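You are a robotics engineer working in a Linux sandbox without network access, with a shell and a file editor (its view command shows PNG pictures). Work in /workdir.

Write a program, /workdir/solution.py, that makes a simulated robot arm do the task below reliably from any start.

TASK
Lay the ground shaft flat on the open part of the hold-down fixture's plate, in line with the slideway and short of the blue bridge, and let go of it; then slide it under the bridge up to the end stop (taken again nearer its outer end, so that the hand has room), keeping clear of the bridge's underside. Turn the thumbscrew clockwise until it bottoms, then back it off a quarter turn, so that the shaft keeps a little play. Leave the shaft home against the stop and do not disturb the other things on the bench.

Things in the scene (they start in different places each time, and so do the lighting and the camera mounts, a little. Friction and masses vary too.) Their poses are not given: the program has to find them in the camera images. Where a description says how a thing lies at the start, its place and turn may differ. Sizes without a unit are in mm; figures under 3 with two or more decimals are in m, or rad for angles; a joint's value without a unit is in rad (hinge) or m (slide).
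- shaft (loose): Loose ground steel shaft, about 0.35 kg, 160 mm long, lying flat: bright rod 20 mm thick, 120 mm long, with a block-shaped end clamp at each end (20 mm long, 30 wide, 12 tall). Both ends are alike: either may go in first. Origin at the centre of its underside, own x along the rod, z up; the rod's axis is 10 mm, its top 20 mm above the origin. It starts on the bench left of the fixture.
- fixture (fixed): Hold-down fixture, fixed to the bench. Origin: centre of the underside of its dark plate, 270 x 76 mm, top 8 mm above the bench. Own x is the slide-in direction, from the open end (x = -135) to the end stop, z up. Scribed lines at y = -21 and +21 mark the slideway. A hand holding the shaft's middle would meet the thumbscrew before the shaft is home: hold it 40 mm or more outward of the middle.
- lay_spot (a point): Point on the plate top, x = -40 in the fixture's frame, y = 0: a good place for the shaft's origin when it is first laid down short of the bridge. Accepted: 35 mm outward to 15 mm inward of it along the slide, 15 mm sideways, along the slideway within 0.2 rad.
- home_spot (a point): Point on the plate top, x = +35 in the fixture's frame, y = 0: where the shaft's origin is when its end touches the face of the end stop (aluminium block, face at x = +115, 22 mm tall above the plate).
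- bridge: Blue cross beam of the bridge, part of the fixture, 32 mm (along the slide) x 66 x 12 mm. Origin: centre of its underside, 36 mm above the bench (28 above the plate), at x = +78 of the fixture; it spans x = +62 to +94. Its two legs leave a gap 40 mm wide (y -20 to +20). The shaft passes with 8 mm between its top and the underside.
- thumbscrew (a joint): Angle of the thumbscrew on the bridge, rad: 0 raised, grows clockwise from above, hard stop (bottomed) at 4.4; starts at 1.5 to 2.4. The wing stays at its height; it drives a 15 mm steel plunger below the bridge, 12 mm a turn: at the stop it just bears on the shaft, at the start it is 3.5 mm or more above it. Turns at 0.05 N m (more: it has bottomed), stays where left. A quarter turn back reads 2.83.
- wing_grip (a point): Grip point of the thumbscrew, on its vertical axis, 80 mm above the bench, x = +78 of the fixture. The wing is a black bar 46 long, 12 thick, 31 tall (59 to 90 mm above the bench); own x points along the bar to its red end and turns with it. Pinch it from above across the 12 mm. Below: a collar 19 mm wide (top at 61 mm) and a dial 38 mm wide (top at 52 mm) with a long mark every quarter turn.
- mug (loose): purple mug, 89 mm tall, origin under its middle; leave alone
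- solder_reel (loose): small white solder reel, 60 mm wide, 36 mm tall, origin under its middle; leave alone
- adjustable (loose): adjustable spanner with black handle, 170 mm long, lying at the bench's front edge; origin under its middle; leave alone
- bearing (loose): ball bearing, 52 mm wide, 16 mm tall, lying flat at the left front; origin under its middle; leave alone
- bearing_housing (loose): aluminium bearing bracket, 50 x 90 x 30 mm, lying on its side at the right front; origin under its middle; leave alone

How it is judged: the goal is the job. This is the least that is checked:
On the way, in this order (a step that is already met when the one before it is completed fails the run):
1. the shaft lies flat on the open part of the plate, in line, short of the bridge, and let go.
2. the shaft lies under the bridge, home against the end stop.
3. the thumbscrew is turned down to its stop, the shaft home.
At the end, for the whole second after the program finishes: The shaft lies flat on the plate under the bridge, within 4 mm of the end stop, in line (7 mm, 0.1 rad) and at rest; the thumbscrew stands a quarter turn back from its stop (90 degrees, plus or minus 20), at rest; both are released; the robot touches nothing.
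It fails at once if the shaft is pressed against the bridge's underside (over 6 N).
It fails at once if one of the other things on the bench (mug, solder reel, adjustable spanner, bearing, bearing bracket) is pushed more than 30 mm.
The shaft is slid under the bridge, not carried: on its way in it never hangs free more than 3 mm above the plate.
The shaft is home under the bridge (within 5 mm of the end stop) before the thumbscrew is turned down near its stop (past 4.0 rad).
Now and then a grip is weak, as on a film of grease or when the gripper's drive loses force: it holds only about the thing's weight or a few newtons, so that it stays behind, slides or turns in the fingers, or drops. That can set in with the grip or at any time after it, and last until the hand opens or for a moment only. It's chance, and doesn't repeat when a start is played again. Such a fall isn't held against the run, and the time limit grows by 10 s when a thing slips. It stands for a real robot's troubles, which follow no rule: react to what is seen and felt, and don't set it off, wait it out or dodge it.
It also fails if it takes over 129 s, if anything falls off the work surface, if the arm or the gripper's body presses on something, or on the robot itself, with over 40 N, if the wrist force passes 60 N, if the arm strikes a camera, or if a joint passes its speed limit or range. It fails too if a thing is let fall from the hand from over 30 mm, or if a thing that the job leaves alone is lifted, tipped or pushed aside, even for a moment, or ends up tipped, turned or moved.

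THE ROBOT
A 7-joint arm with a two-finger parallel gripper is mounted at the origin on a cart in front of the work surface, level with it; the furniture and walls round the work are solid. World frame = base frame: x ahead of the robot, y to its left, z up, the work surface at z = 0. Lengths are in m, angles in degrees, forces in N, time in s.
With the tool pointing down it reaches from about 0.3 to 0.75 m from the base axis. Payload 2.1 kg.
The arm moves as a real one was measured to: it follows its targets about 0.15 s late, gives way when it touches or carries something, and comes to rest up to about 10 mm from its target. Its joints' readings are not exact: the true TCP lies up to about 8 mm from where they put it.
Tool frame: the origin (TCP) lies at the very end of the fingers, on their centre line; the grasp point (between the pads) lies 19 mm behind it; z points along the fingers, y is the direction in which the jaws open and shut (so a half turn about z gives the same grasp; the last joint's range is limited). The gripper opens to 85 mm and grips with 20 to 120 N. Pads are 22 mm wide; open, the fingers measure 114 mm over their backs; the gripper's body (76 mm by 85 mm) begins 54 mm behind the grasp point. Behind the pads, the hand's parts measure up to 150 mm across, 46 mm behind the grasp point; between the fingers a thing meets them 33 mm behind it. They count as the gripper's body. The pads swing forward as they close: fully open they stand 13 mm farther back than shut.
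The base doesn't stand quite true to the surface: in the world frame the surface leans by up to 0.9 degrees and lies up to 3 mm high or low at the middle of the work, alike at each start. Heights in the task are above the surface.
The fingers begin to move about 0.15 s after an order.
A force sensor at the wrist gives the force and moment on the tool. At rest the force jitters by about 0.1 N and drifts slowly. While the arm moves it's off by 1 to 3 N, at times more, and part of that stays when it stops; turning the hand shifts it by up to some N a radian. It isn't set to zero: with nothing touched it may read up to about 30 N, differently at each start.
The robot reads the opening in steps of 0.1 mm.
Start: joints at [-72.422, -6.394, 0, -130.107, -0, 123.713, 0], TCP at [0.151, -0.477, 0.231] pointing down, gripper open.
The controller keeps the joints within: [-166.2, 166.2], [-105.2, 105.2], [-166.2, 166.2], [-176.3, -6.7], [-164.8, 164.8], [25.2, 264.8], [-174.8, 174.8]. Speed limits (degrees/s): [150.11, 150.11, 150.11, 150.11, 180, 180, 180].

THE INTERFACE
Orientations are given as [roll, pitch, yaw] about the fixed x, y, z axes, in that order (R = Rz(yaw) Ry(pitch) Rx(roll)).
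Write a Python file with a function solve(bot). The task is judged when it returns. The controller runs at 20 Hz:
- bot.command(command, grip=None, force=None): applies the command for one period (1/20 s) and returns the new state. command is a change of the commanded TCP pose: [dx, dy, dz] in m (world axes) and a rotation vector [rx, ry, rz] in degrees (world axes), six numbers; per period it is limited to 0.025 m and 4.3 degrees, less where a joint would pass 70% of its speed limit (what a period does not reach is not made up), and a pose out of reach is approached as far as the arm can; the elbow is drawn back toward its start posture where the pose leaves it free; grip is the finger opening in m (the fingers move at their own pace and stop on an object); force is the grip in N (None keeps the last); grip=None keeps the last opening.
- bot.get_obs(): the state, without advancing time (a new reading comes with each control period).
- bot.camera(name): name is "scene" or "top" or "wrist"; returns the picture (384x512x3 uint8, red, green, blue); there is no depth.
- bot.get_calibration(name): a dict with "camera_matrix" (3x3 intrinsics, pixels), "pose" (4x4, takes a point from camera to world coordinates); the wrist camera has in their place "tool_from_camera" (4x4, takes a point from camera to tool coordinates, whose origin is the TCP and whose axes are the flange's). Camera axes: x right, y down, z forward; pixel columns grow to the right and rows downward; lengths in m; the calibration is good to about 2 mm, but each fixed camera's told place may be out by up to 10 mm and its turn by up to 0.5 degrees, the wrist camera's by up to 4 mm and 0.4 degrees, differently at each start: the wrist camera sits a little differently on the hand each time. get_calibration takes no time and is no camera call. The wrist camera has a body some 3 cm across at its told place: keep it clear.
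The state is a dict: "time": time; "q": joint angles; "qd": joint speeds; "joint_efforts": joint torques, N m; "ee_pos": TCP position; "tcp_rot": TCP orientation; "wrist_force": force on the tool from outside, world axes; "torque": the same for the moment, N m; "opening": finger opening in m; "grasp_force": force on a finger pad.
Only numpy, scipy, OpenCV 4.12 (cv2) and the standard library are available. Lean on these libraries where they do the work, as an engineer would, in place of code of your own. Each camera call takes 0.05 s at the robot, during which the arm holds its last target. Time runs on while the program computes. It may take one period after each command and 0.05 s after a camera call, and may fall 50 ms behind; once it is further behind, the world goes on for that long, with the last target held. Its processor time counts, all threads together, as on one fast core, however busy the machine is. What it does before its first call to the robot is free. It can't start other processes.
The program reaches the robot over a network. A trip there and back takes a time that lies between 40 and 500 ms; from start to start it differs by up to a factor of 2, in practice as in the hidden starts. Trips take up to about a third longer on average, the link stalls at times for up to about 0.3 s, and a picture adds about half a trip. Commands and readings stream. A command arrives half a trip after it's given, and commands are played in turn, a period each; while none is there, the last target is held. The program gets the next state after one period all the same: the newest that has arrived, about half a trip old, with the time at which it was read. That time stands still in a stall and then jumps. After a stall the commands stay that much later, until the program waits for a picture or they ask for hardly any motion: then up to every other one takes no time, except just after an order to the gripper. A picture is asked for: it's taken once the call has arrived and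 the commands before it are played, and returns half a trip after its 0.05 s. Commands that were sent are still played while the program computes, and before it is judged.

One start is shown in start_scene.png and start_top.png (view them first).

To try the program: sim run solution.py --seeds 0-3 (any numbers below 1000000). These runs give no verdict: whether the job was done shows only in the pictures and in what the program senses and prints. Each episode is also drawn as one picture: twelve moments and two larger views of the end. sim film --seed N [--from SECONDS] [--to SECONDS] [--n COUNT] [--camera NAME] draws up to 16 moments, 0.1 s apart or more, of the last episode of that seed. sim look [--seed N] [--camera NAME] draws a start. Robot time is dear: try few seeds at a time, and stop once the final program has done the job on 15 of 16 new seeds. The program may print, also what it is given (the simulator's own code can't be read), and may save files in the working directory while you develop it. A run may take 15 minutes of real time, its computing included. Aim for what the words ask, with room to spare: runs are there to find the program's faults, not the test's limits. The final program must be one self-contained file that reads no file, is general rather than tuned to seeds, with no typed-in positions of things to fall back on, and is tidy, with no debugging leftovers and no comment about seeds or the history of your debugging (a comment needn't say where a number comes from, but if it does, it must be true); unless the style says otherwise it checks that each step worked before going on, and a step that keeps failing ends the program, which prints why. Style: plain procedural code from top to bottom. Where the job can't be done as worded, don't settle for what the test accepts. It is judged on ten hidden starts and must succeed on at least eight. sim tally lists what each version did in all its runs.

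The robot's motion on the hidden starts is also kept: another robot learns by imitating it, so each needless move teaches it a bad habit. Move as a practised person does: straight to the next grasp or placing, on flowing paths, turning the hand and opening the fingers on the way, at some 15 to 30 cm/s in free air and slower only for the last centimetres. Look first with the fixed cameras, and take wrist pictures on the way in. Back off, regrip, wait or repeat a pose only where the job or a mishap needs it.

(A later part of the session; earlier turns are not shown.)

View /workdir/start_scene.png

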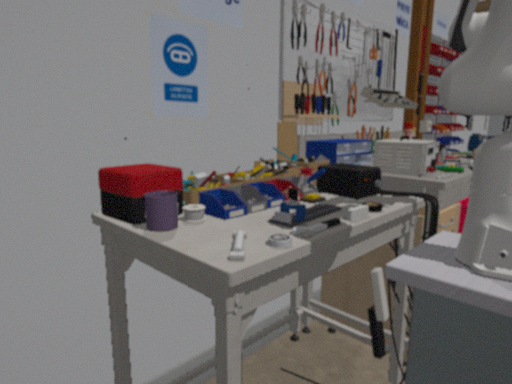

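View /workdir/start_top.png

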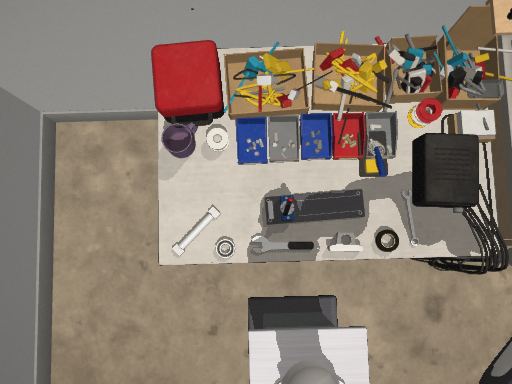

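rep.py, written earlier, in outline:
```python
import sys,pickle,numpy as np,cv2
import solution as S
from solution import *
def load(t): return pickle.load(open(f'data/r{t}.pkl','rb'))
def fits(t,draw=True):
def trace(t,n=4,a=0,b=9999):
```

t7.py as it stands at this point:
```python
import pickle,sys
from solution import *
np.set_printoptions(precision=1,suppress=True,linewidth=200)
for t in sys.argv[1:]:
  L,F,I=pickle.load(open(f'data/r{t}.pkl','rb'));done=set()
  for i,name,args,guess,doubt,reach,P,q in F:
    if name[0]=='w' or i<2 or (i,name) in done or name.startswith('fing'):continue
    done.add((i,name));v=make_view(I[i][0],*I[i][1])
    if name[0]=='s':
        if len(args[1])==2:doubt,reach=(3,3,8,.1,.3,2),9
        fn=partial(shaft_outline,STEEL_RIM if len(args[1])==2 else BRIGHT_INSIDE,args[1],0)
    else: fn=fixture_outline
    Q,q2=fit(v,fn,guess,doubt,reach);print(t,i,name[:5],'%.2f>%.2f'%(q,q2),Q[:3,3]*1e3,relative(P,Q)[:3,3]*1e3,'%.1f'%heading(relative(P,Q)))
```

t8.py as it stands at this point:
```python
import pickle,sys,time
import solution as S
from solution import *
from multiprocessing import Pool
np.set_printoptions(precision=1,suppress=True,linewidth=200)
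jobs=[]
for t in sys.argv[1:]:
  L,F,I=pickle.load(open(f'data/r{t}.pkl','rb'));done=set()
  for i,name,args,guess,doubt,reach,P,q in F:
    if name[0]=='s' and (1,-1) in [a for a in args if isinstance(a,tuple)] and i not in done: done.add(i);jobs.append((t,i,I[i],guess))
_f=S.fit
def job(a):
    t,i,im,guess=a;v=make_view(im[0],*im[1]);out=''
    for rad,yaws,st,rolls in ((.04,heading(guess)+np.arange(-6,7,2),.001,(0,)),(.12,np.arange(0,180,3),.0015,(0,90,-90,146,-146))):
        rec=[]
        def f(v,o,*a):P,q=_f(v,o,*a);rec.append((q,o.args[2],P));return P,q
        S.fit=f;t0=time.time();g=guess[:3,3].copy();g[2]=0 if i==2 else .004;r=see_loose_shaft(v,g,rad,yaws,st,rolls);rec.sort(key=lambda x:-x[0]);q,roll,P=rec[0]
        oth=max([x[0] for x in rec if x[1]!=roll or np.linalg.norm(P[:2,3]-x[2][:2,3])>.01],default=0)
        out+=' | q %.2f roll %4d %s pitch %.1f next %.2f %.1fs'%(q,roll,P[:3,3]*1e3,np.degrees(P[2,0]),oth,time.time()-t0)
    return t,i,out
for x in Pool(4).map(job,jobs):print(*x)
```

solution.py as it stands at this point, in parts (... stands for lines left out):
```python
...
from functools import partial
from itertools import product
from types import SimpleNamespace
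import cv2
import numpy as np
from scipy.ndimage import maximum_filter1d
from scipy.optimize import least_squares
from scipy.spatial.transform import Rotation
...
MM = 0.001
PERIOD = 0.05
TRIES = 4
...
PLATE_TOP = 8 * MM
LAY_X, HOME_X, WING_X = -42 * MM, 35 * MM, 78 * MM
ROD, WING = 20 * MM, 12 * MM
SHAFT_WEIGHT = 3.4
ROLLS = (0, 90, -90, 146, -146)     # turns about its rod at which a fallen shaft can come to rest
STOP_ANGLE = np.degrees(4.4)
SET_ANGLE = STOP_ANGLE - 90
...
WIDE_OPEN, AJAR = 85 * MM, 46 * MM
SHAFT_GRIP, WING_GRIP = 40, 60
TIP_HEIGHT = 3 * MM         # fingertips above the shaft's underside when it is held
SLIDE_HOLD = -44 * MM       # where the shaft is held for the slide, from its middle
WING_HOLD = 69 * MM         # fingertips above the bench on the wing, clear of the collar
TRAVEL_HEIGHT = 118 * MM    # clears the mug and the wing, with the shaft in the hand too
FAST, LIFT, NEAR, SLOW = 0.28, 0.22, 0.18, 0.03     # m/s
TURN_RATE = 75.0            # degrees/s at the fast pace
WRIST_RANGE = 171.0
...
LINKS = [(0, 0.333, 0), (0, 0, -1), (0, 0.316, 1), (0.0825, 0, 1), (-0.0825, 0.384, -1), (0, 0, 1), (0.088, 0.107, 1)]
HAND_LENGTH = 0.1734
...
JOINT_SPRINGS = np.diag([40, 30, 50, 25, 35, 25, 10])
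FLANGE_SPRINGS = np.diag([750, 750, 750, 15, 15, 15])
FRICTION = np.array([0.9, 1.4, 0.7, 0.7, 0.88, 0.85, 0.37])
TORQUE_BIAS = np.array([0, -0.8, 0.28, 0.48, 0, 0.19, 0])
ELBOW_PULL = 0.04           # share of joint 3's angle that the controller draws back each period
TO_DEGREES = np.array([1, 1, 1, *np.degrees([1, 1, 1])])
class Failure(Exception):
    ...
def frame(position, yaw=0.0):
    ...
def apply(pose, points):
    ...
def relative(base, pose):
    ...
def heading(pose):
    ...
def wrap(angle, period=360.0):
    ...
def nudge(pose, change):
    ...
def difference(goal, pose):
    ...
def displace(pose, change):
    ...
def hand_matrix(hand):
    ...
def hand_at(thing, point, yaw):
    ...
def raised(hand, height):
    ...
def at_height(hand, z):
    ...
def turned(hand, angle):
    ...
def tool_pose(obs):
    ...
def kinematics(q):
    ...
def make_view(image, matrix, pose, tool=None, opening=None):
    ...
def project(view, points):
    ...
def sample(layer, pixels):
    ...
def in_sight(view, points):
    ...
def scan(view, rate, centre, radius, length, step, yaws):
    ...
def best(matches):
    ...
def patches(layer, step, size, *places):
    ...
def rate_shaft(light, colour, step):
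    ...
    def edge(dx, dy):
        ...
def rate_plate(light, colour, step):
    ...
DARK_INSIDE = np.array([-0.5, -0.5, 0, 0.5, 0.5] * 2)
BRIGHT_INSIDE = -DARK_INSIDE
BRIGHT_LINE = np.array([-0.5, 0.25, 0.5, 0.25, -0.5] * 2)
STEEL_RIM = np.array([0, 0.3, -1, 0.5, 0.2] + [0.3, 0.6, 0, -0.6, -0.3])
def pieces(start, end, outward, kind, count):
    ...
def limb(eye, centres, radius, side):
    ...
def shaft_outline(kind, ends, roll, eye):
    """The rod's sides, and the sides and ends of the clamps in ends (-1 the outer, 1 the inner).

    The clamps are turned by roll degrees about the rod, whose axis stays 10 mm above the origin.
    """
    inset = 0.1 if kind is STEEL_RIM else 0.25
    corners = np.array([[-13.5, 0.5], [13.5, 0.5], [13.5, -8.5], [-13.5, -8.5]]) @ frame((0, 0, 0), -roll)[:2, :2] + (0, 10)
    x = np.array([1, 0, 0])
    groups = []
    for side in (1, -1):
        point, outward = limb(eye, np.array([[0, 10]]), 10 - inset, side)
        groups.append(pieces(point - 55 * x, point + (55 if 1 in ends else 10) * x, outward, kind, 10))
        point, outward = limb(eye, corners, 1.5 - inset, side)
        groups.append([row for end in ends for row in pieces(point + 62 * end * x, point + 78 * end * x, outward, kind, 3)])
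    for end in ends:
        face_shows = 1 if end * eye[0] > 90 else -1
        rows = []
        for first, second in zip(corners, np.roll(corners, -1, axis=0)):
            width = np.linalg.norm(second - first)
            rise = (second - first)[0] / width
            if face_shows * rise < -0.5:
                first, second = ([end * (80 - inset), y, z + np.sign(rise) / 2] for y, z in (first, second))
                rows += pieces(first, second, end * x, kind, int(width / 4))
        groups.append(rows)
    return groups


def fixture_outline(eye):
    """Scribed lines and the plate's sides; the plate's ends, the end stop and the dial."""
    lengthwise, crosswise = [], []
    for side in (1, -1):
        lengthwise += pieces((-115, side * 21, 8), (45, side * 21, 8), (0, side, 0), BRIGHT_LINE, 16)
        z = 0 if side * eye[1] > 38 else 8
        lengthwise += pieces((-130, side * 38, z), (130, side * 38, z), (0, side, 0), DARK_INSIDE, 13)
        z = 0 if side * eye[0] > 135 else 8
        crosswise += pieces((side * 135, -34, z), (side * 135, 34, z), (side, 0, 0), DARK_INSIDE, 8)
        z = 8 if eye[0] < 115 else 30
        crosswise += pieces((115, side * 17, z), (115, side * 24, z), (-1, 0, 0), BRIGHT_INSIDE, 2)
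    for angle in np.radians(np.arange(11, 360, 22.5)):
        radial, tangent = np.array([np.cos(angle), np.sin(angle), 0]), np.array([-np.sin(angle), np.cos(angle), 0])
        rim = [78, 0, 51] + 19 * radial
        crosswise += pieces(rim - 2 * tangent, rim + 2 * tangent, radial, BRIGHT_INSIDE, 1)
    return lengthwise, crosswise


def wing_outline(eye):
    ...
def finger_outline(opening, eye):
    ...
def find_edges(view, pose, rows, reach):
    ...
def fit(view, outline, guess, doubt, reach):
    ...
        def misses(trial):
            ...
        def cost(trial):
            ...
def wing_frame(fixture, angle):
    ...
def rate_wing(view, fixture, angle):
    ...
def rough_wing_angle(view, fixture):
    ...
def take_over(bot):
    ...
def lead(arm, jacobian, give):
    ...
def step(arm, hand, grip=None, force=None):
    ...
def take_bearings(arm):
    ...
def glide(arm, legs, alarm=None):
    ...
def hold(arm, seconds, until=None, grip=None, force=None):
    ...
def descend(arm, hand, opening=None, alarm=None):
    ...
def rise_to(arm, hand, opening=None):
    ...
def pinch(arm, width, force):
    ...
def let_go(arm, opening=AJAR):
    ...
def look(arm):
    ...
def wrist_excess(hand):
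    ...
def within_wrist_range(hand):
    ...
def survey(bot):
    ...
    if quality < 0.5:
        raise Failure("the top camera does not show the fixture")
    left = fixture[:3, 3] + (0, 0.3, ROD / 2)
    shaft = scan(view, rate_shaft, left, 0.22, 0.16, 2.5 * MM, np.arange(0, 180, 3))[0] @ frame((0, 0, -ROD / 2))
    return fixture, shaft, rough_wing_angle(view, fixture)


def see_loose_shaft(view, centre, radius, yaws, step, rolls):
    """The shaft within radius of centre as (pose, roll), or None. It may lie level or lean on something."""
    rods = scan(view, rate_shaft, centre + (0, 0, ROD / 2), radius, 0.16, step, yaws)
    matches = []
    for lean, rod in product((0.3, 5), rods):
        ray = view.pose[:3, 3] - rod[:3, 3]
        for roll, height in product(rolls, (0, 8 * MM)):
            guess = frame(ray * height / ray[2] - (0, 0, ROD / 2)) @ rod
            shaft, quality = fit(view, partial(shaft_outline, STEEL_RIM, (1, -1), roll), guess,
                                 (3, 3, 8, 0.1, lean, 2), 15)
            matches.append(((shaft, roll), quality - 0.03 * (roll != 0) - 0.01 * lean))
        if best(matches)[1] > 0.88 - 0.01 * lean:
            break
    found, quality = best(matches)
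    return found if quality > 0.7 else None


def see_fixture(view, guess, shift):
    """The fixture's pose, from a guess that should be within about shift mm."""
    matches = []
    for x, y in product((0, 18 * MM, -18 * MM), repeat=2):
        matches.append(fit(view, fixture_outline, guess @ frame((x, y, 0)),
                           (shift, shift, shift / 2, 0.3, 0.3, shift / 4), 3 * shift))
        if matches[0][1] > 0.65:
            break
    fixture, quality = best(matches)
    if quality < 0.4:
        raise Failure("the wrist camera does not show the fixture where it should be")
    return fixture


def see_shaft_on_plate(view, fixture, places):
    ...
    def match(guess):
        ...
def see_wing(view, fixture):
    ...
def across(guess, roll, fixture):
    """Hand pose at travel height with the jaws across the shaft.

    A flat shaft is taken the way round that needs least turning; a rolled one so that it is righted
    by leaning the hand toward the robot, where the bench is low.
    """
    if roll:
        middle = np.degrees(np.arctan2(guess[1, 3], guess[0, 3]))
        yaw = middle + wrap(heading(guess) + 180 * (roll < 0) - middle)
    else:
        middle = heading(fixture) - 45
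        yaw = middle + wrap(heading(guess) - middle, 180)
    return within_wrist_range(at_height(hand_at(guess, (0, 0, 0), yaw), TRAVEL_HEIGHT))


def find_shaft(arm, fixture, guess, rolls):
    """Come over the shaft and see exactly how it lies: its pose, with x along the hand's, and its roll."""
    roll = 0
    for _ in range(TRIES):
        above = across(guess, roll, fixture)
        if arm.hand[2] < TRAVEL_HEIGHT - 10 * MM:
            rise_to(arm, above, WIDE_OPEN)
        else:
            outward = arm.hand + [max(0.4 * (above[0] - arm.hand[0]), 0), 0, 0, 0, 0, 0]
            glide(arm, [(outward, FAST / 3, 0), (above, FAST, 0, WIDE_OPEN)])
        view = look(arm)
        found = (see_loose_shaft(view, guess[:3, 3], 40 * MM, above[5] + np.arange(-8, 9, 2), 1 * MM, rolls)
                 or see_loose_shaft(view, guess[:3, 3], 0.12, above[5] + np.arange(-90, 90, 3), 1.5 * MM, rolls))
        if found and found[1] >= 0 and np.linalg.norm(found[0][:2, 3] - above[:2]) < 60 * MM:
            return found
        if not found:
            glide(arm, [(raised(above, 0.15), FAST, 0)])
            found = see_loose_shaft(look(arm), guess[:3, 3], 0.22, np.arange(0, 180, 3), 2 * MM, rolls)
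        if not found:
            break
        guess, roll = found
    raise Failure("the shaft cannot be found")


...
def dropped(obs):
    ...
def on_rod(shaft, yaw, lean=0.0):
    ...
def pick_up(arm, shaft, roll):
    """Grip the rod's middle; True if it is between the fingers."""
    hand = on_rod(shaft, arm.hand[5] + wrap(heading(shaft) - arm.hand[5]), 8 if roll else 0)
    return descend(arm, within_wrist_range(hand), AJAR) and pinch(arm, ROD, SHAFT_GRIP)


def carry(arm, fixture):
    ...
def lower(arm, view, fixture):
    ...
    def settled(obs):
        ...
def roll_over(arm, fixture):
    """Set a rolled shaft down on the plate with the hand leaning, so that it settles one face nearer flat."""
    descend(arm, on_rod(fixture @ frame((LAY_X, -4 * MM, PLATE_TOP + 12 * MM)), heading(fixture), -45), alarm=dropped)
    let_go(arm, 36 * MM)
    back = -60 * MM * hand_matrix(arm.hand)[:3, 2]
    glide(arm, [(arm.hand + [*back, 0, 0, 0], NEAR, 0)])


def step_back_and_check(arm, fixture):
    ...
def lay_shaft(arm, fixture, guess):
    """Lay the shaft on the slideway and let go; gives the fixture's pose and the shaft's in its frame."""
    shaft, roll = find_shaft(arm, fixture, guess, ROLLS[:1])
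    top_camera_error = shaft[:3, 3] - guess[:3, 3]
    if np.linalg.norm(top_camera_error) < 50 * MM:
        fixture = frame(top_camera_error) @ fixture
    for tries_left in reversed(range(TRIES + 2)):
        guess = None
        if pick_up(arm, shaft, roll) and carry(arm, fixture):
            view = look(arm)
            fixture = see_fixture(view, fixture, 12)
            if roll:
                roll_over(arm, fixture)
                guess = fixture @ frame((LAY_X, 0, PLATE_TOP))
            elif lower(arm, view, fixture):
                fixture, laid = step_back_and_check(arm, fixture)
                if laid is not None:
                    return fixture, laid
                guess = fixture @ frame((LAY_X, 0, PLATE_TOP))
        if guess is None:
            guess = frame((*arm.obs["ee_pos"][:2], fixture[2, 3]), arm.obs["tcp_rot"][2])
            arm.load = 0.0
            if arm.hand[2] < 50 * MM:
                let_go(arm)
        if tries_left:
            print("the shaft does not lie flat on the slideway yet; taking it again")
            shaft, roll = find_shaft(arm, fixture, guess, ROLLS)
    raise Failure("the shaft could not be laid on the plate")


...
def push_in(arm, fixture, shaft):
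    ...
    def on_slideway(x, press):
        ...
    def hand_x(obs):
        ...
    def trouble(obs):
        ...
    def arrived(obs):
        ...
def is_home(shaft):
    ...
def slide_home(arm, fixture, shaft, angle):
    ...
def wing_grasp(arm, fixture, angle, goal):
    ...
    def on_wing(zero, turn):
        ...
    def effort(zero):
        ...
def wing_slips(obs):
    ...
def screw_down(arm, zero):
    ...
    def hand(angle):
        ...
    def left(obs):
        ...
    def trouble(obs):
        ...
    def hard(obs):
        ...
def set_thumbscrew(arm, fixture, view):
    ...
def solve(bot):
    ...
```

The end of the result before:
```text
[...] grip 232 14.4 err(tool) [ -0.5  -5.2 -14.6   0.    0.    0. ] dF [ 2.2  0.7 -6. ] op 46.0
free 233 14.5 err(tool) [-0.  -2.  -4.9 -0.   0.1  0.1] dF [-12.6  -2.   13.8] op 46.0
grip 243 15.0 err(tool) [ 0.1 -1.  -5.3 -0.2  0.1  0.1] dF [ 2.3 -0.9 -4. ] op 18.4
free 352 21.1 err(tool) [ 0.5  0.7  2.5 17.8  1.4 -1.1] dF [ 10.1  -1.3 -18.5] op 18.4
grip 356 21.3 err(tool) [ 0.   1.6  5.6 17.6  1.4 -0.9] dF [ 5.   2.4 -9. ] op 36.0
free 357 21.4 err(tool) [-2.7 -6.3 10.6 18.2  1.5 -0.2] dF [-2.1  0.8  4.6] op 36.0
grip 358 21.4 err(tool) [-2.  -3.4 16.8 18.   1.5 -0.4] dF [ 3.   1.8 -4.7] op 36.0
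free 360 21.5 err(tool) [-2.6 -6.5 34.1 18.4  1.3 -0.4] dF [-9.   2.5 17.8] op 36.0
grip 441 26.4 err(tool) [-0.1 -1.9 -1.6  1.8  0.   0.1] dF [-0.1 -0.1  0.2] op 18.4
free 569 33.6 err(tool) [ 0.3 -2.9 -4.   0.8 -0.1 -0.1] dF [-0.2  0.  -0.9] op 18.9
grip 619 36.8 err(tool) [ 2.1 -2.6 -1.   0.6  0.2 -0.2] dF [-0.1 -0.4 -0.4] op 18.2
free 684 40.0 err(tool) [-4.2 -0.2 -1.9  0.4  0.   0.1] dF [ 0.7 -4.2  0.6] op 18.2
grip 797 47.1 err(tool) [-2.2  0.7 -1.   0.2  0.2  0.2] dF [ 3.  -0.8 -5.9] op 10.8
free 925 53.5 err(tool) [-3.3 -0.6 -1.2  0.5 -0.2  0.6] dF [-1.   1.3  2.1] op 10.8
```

```bash
cd /workdir; python3 -c "
from rep import *
L,F,I=load('31082')
for k in range(300,400,4):print(k,L[k][0]*[1e3,1e3,1e3,1,1,1],L[k][4].round(),L[k][2]['q'].round(),L[k][2]['qd'].round(),L[k][2]['wrist_force']-L[0][2]['wrist_force'])
"
```

View /workdir/m_31082.png

View /workdir/m_59041.png

```text
300 [532.8 -74.4  78.7  -0.    0.   96.7] [  -3.   14.   -5. -130.    2.  144. -106.] [  -1.    9.   -7. -129.    2.  139. -106.] [ 0.  6.  1. -8.  3. 14. -5.] [-1.9  0.  -1.3]
304 [534.2 -75.8  76.   -0.3  -0.6  96.7] [  -2.   14.   -6. -130.    2.  145. -106.] [  -1.   14.   -7. -130.    2.  145. -106.] [-0.  0.  0. -0. -0. -0.  0.] [-1.8  0.6 -2.7]
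308 [534.8 -75.4  76.    0.4  -5.8  96.6] [  -3.   12.   -5. -135.    5.  153. -109.] [  -1.   14.   -7. -130.    2.  145. -106.] [-0.  0. -0. -0.  0. -0.  0.] [-1.8  0.7 -2.8]
312 [536.5 -74.3  76.    1.9 -18.9  96.6] [ -10.   10.    3. -145.   22.  173. -125.] [  -1.   14.   -7. -130.    2.  145. -106.] [ 0.  0. -0.  0. -0. -0. -0.] [-1.9  0.5 -2.8]
316 [538.3 -73.2  76.    3.7 -33.4  96.5] [-115.   50.  121. -132.  109.  221. -230.] [  -2.   14.   -6. -130.    2.  146. -106.] [-5. -3.  5. -9. -0. 20.  0.] [-1.   0.7 -2. ]
320 [539.6 -72.4  71.6   4.8 -43.   96.5] [-355. -670.  426. -336.   13. -363.  242.] [  -3.   13.   -5. -134.    5.  154. -109.] [-16. -10.  17. -39.  47.  73. -42.] [-0.3  0.4 -2.3]
324 [539.8 -72.3  51.1   5.1 -44.7  96.4] [-2016. -1765.  -415.   211. -1731. -1610.   -12.] [  -9.   11.    3. -142.   23.  169. -124.] [ -46.   -5.   64.  -30.  120.   66. -106.] [-2.4  0.6 -3.3]
328 [539.8 -72.3  40.2   5.1 -44.7  96.4] [ -747. -1593. -3157.  1038.  -333. -1875.  -504.] [ -23.   11.   21. -145.   49.  178. -149.] [ -82.    3.   95.    0.  106.   27. -108.] [-1.5  0.3 -2.3]
332 [539.8 -72.3  35.1   5.1 -44.7  96.4] [  337. -1633. -2471.   196.    -8. -1440.  -167.] [ -43.   16.   43. -144.   63.  186. -166.] [-74.  40.  78.   1.  14.  44. -38.] [-3.3  0.4 -1. ]
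336 [539.8 -72.3  31.    5.1 -44.7  96.4] [  267. -1748. -2443.   205.     8. -1571.  -138.] [ -51.   23.   51. -144.   62.  191. -169.] [-40.  44.  38.   2. -28.  44.   0.] [-1.4 -0.7  1.7]
340 [539.8 -72.3  30.4   5.1 -44.7  96.4] [  273. -1700. -2440.   215.    39. -1553.  -211.] [ -54.   28.   53. -143.   58.  194. -169.] [  7.   5. -10.   7.  -0.   3.  -0.] [-1.9 -0.6  6.5]
344 [539.8 -72.3  30.4   5.1 -44.7  96.4] [  273. -1643. -2420.   222.    27. -1526.  -260.] [ -53.   28.   51. -142.   58.  194. -169.] [ 12.  -0. -10.   3.  -0.   1.  -0.] [-2.5 -0.1  3. ]
348 [539.8 -72.3  30.4   5.1 -44.7  96.4] [  426. -1633. -2254.   225.     9. -1518.  -295.] [ -52.   28.   50. -142.   57.  195. -167.] [ 14.  -0. -14.   0. -15.   0.  15.] [-2.4  1.6  5.8]
352 [539.8 -72.3  30.4   5.1 -44.7  96.4] [  412. -1706. -2234.   221.   -31. -1531.  -369.] [ -50.   28.   48. -142.   53.  195. -163.] [ -0.  -0.  -5.  -4. -22.  -3.  24.] [-1.   0.8  0.1]
356 [535.1 -72.8  35.2   5.1 -44.7  96.4] [  373. -1768. -2193.   210.   -37. -1567.  -432.] [ -50.   28.   46. -143.   48.  194. -158.] [  4.  -3.  -6.  -5. -15.   0.  17.] [-7.8 -1.1 11.3]
360 [512.7 -75.3  57.7   5.1 -44.7  96.4] [  278. -1747. -2091.   201.    25. -1576.  -521.] [ -48.   27.   44. -144.   46.  194. -155.] [ 14.  -6. -15.  -3. -14.  -3.  18.] [-3.6 -1.5  6.1]
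364 [498.  -77.   72.5   5.1 -44.7  96.4] [  268. -1711. -2077.   205.    43. -1556.  -562.] [ -48.   27.   44. -145.   41.  194. -151.] [ -6.  -0.   1.  -4. -22.  -0.  19.] [-4.5 -1.2  4.3]
368 [497.6 -77.   78.7   5.1 -44.7  96.4] [  267. -1683. -2071.   209.    43. -1538.  -585.] [ -49.   27.   44. -146.   37.  194. -148.] [ -4.  -7.   2.  -9. -13.   0.  15.] [-0.8  0.5 -0.9]
372 [497.7 -77.  106.3   5.  -44.7  96.4] [  289. -1635. -2037.   215.    26. -1508.  -627.] [ -53.   24.   48. -149.   35.  194. -145.] [-55. -25.  49. -25. -20.  -4.  20.] [-1.3  1.  -1.5]
376 [500.1 -76.7 118.    4.7 -41.4  96.4] [  413. -1665. -1899.   220.   -19. -1498.  -687.] [ -67.   18.   59. -154.   30.  191. -141.] [-28. -15.  18. -13. -15. -13.  14.] [-2.9  0.4  0.3]
380 [508.8 -75.8 118.    3.4 -29.8  96.4] [  412. -1713. -1893.   224.   -65. -1529.  -722.] [ -70.   17.   61. -155.   28.  190. -138.] [-23.  -6.  25.  -0. -10.  -8.  14.] [-2.3  1.  -1.8]
384 [519.8 -74.5 118.    1.7 -14.9  96.4] [  405. -1753. -1878.   243.  -108. -1564.  -706.] [ -80.   14.   72. -155.   27.  186. -136.] [-86. -22.  88.   0.   0. -29.   5.] [-2.2  0.5 -1.5]
388 [528.5 -73.5 118.    0.4  -3.3  96.4] [  337. -1769. -1780.   269.  -192. -1569.  -635.] [ -97.    9.   90. -153.   27.  176. -135.] [-47. -24.  46.  15.  -2. -60.  15.] [-2.5  0.8  0.1]
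392 [530.9 -73.3 118.    0.   -0.   96.4] [  306. -1707. -1700.   266.  -272. -1520.  -593.] [ -96.    6.   87. -150.   18.  168. -126.] [ 54.  -6. -61.  22. -80. -48.  73.] [-2.6 -0.   0.1]
396 [530.9 -73.3 118.   -0.    0.   96.4] [  345. -1668. -1631.   275.  -349. -1484.  -636.] [ -79.    7.   70. -142.   -2.  153. -107.] [ 92.  18. -84.  63. -92. -95.  89.] [-2.2  0.8 -0.5]
```

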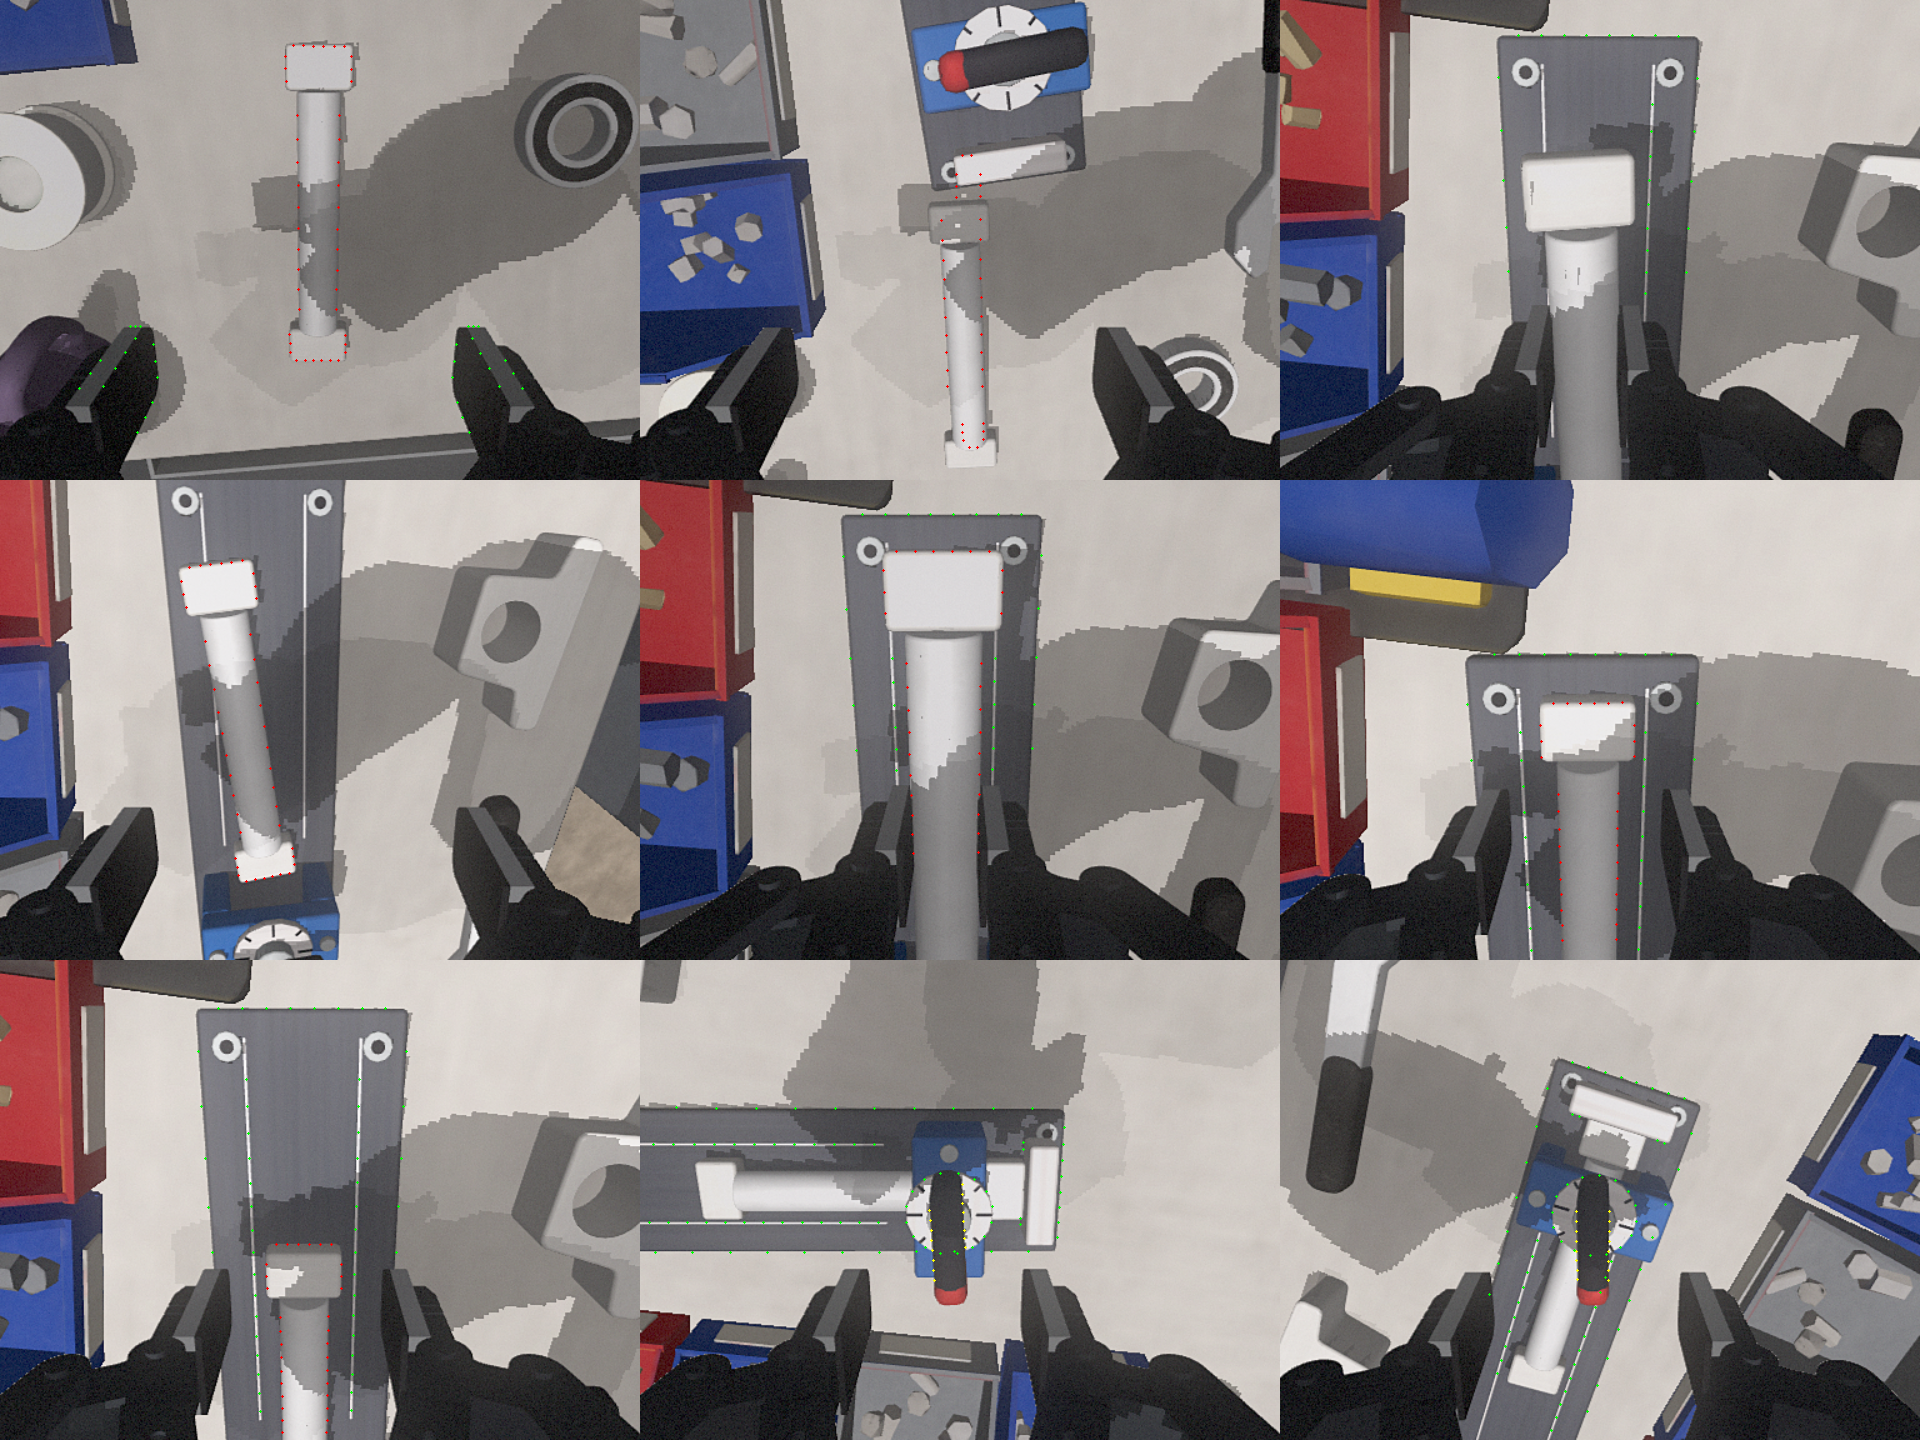

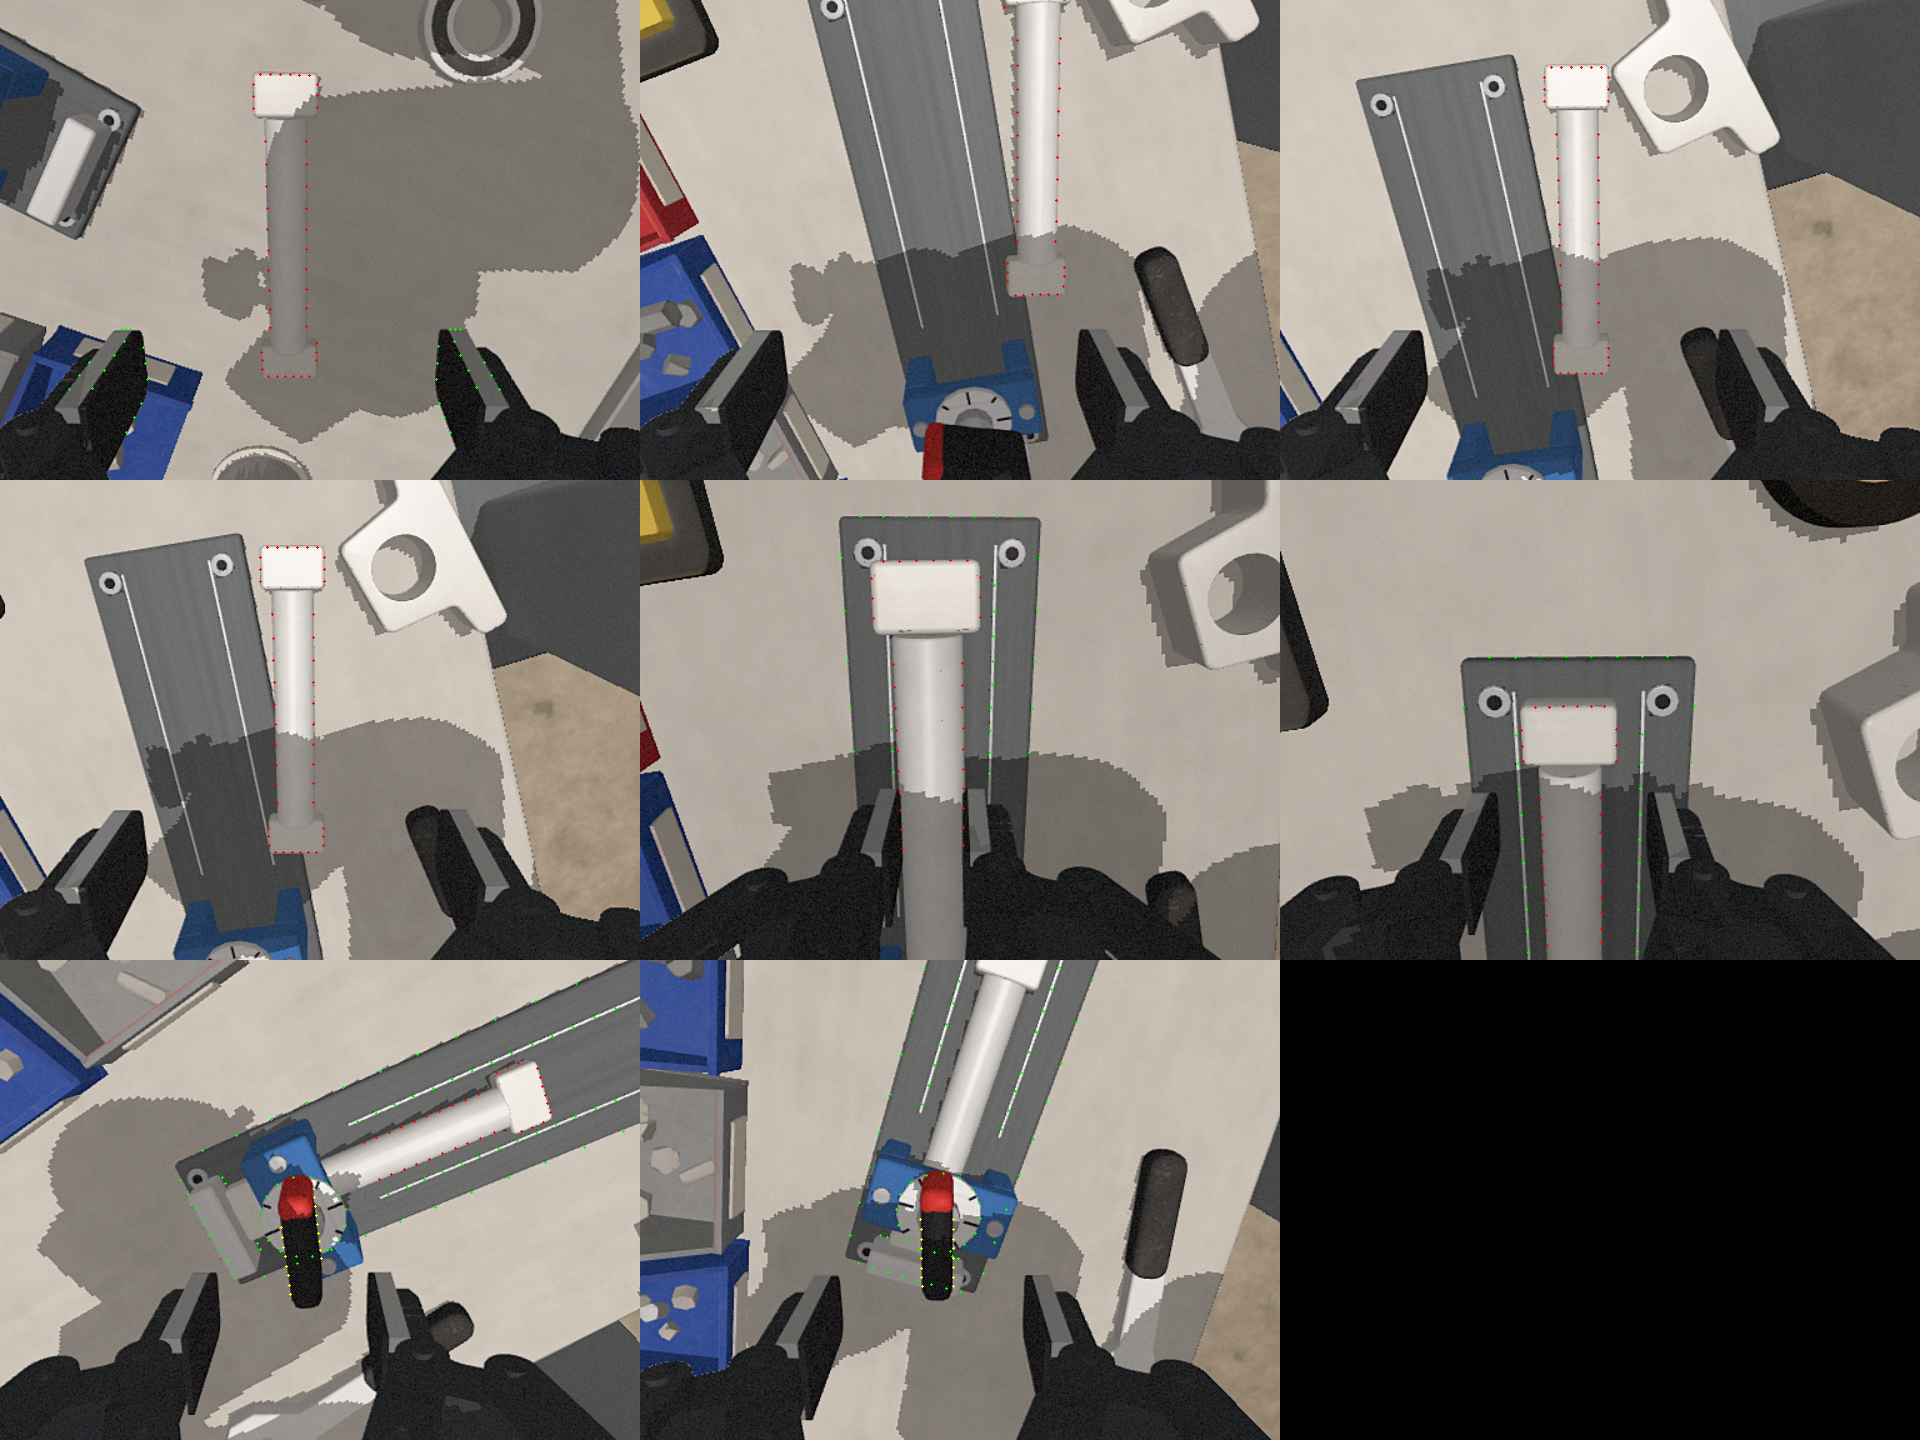

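```bash
cd /workdir; python3 - <<'E'
s=open('solution.py').read()
def r(a,b):
    global s
    assert a in s,a
    s=s.replace(a,b)
def rep(a,b,new):
    global s
    i=s.index(a);j=s.index(b,i) if b else len(s);s=s[:i]+new+s[j:]
rep("    for end in ends:\n        face_shows","def fixture_outline",'''    for end in ends:
        beyond = end * eye[0] - 80
        rows = []
        for first, second in zip(corners, np.roll(corners, -1, axis=0)):
            width = np.linalg.norm(second - first)
            upward = (second - first)[0] / width
            # The end's lower edge shows from beyond it; its upper edge counts unless the two run together.
            if (upward < -0.5 and beyond > 10) or (upward > 0.5 and not 10 < beyond < 25):
                first, second = ([end * (80 - inset), y, z + np.sign(upward) / 2] for y, z in (first, second))
                rows += pieces(first, second, end * x, kind, int(width / 4))
        groups.append(rows)
    return groups


''')
rep('def see_loose_shaft','def see_fixture','''def see_loose_shaft(view, centre, radius, yaws, step, fallen):
    """The shaft within radius of centre as (pose, roll), or None. A fallen one may have rolled, or lean."""
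    rods = scan(view, rate_shaft, centre + (0, 0, ROD / 2), radius, 0.16, step, yaws)
    matches = []
    for lean, rod in product((0.3, 5) if fallen else (0.3,), rods):
        ray = view.pose[:3, 3] - rod[:3, 3]
        for roll, height in product(ROLLS if fallen else (0,), (0, 8 * MM)):
            guess = frame(ray * height / ray[2] - (0, 0, ROD / 2)) @ rod
            shaft, quality = fit(view, partial(shaft_outline, STEEL_RIM, (1, -1), roll), guess,
                                 (3, 3, 8, 0.1, lean, 2), 15)
            matches.append(((shaft, roll), quality - 0.03 * (roll != 0) - 0.01 * lean))
        if best(matches)[1] > 0.92 - 0.01 * lean:
            break
    found, quality = best(matches)
    return found if quality > 0.7 else None


''')
r("by leaning the hand toward the robot, where the bench is low.","by leaning the hand away from the robot, which keeps the wrist from straightening.")
r("180 * (roll < 0)","180 * (roll > 0)")
rep('def find_shaft','        if not found:\n            break','''def find_shaft(arm, fixture, guess, fallen):
    """Come over the shaft and see exactly how it lies: its pose, with x along the hand's, and its roll."""
    roll = 0
    for _ in range(TRIES):
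        above = across(guess, roll, fixture)
        if arm.hand[2] < TRAVEL_HEIGHT - 10 * MM:
            rise_to(arm, above, WIDE_OPEN)
        else:
            outward = arm.hand + [max(0.4 * (above[0] - arm.hand[0]), 0), 0, 0, 0, 0, 0]
            glide(arm, [(outward, FAST / 3, 0), (above, FAST, 0, WIDE_OPEN)])
        view, centre, found = look(arm), guess[:3, 3], None
        if not fallen:
            found = see_loose_shaft(view, centre, 40 * MM, above[5] + np.arange(-8, 9, 2), 1 * MM, fallen)
        found = found or see_loose_shaft(view, centre, 0.12, above[5] + np.arange(-90, 90, 3), 1.5 * MM, fallen)
        if found and found[1] <= 0 and np.linalg.norm(found[0][:2, 3] - above[:2]) < 45 * MM:
            return found
        if not found:
            glide(arm, [(raised(above, 0.15), FAST, 0)])
            found = see_loose_shaft(look(arm), centre, 0.22, np.arange(0, 180, 3), 2 * MM, fallen)
''')
r("guess, ROLLS[:1])","guess, fallen=False)");r("guess, ROLLS)","guess, fallen=True)")
r("8 if roll else 0)","-12 if roll else 0)")
r("frame((LAY_X, -4 * MM, PLATE_TOP + 12 * MM)), heading(fixture), -45)","frame((LAY_X, 8 * MM, PLATE_TOP + 12 * MM)), heading(fixture), 42)")
open('solution.py','w').write(s)
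s=open('wrap.py').read()
s+='''
ROLLED=0
_fs=find_shaft
def find_shaft(arm,fixture,guess,fallen):
    """development: first put the shaft on its side (1) or upside down (2) on the plate"""
    global ROLLED
    sh,roll=_fs(arm,fixture,guess,fallen)
    if ROLLED and not fallen:
        F=frame(sh[:3,3]-guess[:3,3])@fixture
        for k in range(ROLLED):
            descend(arm,on_rod(sh,arm.hand[5]+wrap(heading(sh)-arm.hand[5]),-8-10*k),AJAR);pinch(arm,ROD,40);carry(arm,F);F=see_fixture(look(arm),F,12)
            descend(arm,on_rod(F@frame((LAY_X,.012,.026)),heading(F),58-18*k));let_go(arm,.036)
            glide(arm,[(arm.hand+[*(-.06*hand_matrix(arm.hand)[:3,2]),0,0,0],NEAR,0)])
            rise_to(arm,hand_at(F,(LAY_X,0,.118),heading(F)),WIDE_OPEN)
            sh,roll=see_loose_shaft(look(arm),apply(F,(LAY_X,0,.008)),.12,heading(F)+np.arange(-30,31,3),.0015,True);print('dev: rolled to',roll,len(LOG))
        fixture[:]=F
        sh,roll=_fs(arm,F,sh,True);guess[:]=sh
    print('found',roll,sh[:3,3],len(LOG))
    return sh,roll
'''
open('wrap.py','w').write(s)
E
sed -i 's/(-0\.06\*/(-.06*/' wrap.py
python3 - <<'E'
s=open('/workdir/t8.py').read()
s=s.replace("(.04,heading(guess)+np.arange(-6,7,2),.001,(0,)),(.12,np.arange(0,180,3),.0015,(0,90,-90,146,-146))","(.04,heading(guess)+np.arange(-6,7,2),.001,False),(.12,np.arange(0,180,3),.0015,True)")
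open('/workdir/t8.py','w').write(s)
E
python3 t8.py 31082 59041 89965 88559; sed -i 's/,args\[1\],0)/,args[1],args[2] if len(args)>2 else 0)/' t7.py; python3 t7.py 31082 59041 72139 17468 | grep shaft
```

```text
31082 2  | q 1.00 roll    0 [533.4 254.7   5.8] pitch 0.2 next 0.00 0.1s | q 1.00 roll    0 [533.5 254.7   5.8] pitch 0.2 next 0.93 0.8s
31082 3  | q 1.00 roll    0 [533.6 195.7   2.7] pitch 0.3 next 0.68 0.1s | q 1.00 roll    0 [533.6 195.6   2.8] pitch 0.3 next 0.84 0.7s
31082 5  | q 1.00 roll    0 [540.  -49.5   9.2] pitch -0.1 next 0.00 0.1s | q 1.00 roll    0 [540.  -49.6   9.3] pitch -0.0 next 0.72 0.8s
59041 2  | q 1.00 roll    0 [514.1 191.    5.7] pitch 0.2 next 0.00 0.1s | q 1.00 roll    0 [514.2 191.    5.6] pitch 0.3 next 0.86 0.9s
59041 3  | q 0.72 roll    0 [434.9 -70.9   1.8] pitch 0.0 next 0.51 0.2s | q 0.72 roll    0 [434.5 -71.1   2.5] pitch 0.1 next 0.72 2.5s
59041 4  | q 0.98 roll    0 [435.  -75.   10.5] pitch 0.3 next 0.00 0.1s | q 0.98 roll    0 [435.  -75.   10.5] pitch 0.2 next 0.91 0.7s
59041 5  | q 0.94 roll    0 [440.5 -76.8  11.6] pitch 0.2 next 0.00 0.1s | q 1.00 roll    0 [440.4 -76.7  11.5] pitch 0.2 next 0.81 0.6s
89965 2  | q 1.00 roll    0 [484.8 223.5   6.1] pitch 0.3 next 0.00 0.1s | q 1.00 roll    0 [484.7 223.5   6.3] pitch 0.2 next 0.81 0.8s
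89965 3  | q 1.00 roll    0 [487.4 223.3   5.5] pitch 0.1 next 0.00 0.1s | q 1.00 roll    0 [487.3 223.3   5.5] pitch 0.1 next 0.83 0.5s
89965 4  | q 1.00 roll    0 [488.1 222.4   5. ] pitch 0.2 next 0.00 0.1s | q 1.00 roll    0 [488.1 222.4   5. ] pitch 0.2 next 0.77 0.5s
89965 7  | q 0.48 roll    0 [489.6 -12.7  10.5] pitch 0.0 next 0.46 0.3s | q 0.51 roll  -90 [502.1 -15.5  20.7] pitch 3.7 next 0.50 3.2s
89965 8  | q 0.55 roll    0 [485.6 -13.3  10.6] pitch 0.0 next 0.51 0.2s | q 0.68 roll  146 [514.5  47.7   2.8] pitch -0.0 next 0.64 2.2s
88559 2  | q 0.97 roll    0 [456.6 368.    6.8] pitch 0.2 next 0.00 0.1s | q 0.97 roll    0 [456.6 367.8   6.8] pitch 0.2 next 0.77 0.5s
31082 2 shaft 1.00>1.00 [533.4 254.7   5.8] [-0.  -0.   0.1] 0.0
31082 3 shaft 0.70>0.66 [533.7 171.2   0.1] [-0.7 -0.1  0.3] 0.0
31082 5 shaft 1.00>1.00 [540.  -49.8   9.7] [-0.  0.  0.] 0.0
31082 6 shaft 1.00>1.00 [530.8 -75.4  76.8] [ 0.  0. -0.] -0.0
31082 7 shaft 1.00>0.97 [528.9 -73.5  12.8] [-2.7 -0.  -0.1] 0.0
31082 8 shaft 0.21>0.21 [520.9 -86.3  13.2] [0. 0. 0.] 0.0
59041 2 shaft 1.00>1.00 [514.2 191.    5.6] [ 0. -0. -0.] -0.0
59041 3 shaft 0.21>0.18 [476.4 -67.6   6.2] [-2.4  0.1 -0.1] -0.1
59041 4 shaft 0.98>0.98 [435.  -74.9  10.3] [-0.   0.1 -0.1] -0.0
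59041 5 shaft 0.92>0.92 [440.5 -76.7  11.5] [-0.  0.  0.] 0.0
59041 6 shaft 1.00>1.00 [490.4 -78.5  65.9] [-0.  0.  0.] 0.0
59041 7 shaft 1.00>1.00 [491.8 -80.1  12.8] [-3.1 -0.   0. ] -0.0
59041 8 shaft 1.00>1.00 [503.3  -2.9  12.4] [ 0. -0.  0.] -0.0
72139 2 shaft 1.00>1.00 [503.8 220.8   3.7] [ 0.4 -0.   0.2] -0.0
72139 3 shaft 1.00>1.00 [488.2 -83.4  68.2] [ 0.  -0.1 -2.1] -0.0
72139 4 shaft 1.00>1.00 [491.1 -84.7  10.7] [-2.6  0.  -0.4] 0.0
72139 5 shaft 1.00>1.00 [505.2  -8.   10.6] [ 0.1  0.  -0.1] -0.2
17468 2 shaft 1.00>1.00 [544.3 299.    7.3] [-0. -0.  0.] -0.0
17468 3 shaft 1.00>1.00 [506.7 -45.   72.7] [-0.  0.  0.] -0.0
17468 4 shaft 1.00>1.00 [508.2 -44.   13.1] [-0.2 -0.  -0. ] -0.0
17468 5 shaft 0.25>0.25 [520.  -53.2  12.9] [0. 0. 0.] -0.0
17468 6 shaft 1.00>1.00 [498.6  34.2  12.9] [-0.  0.  0.] -0.0
```

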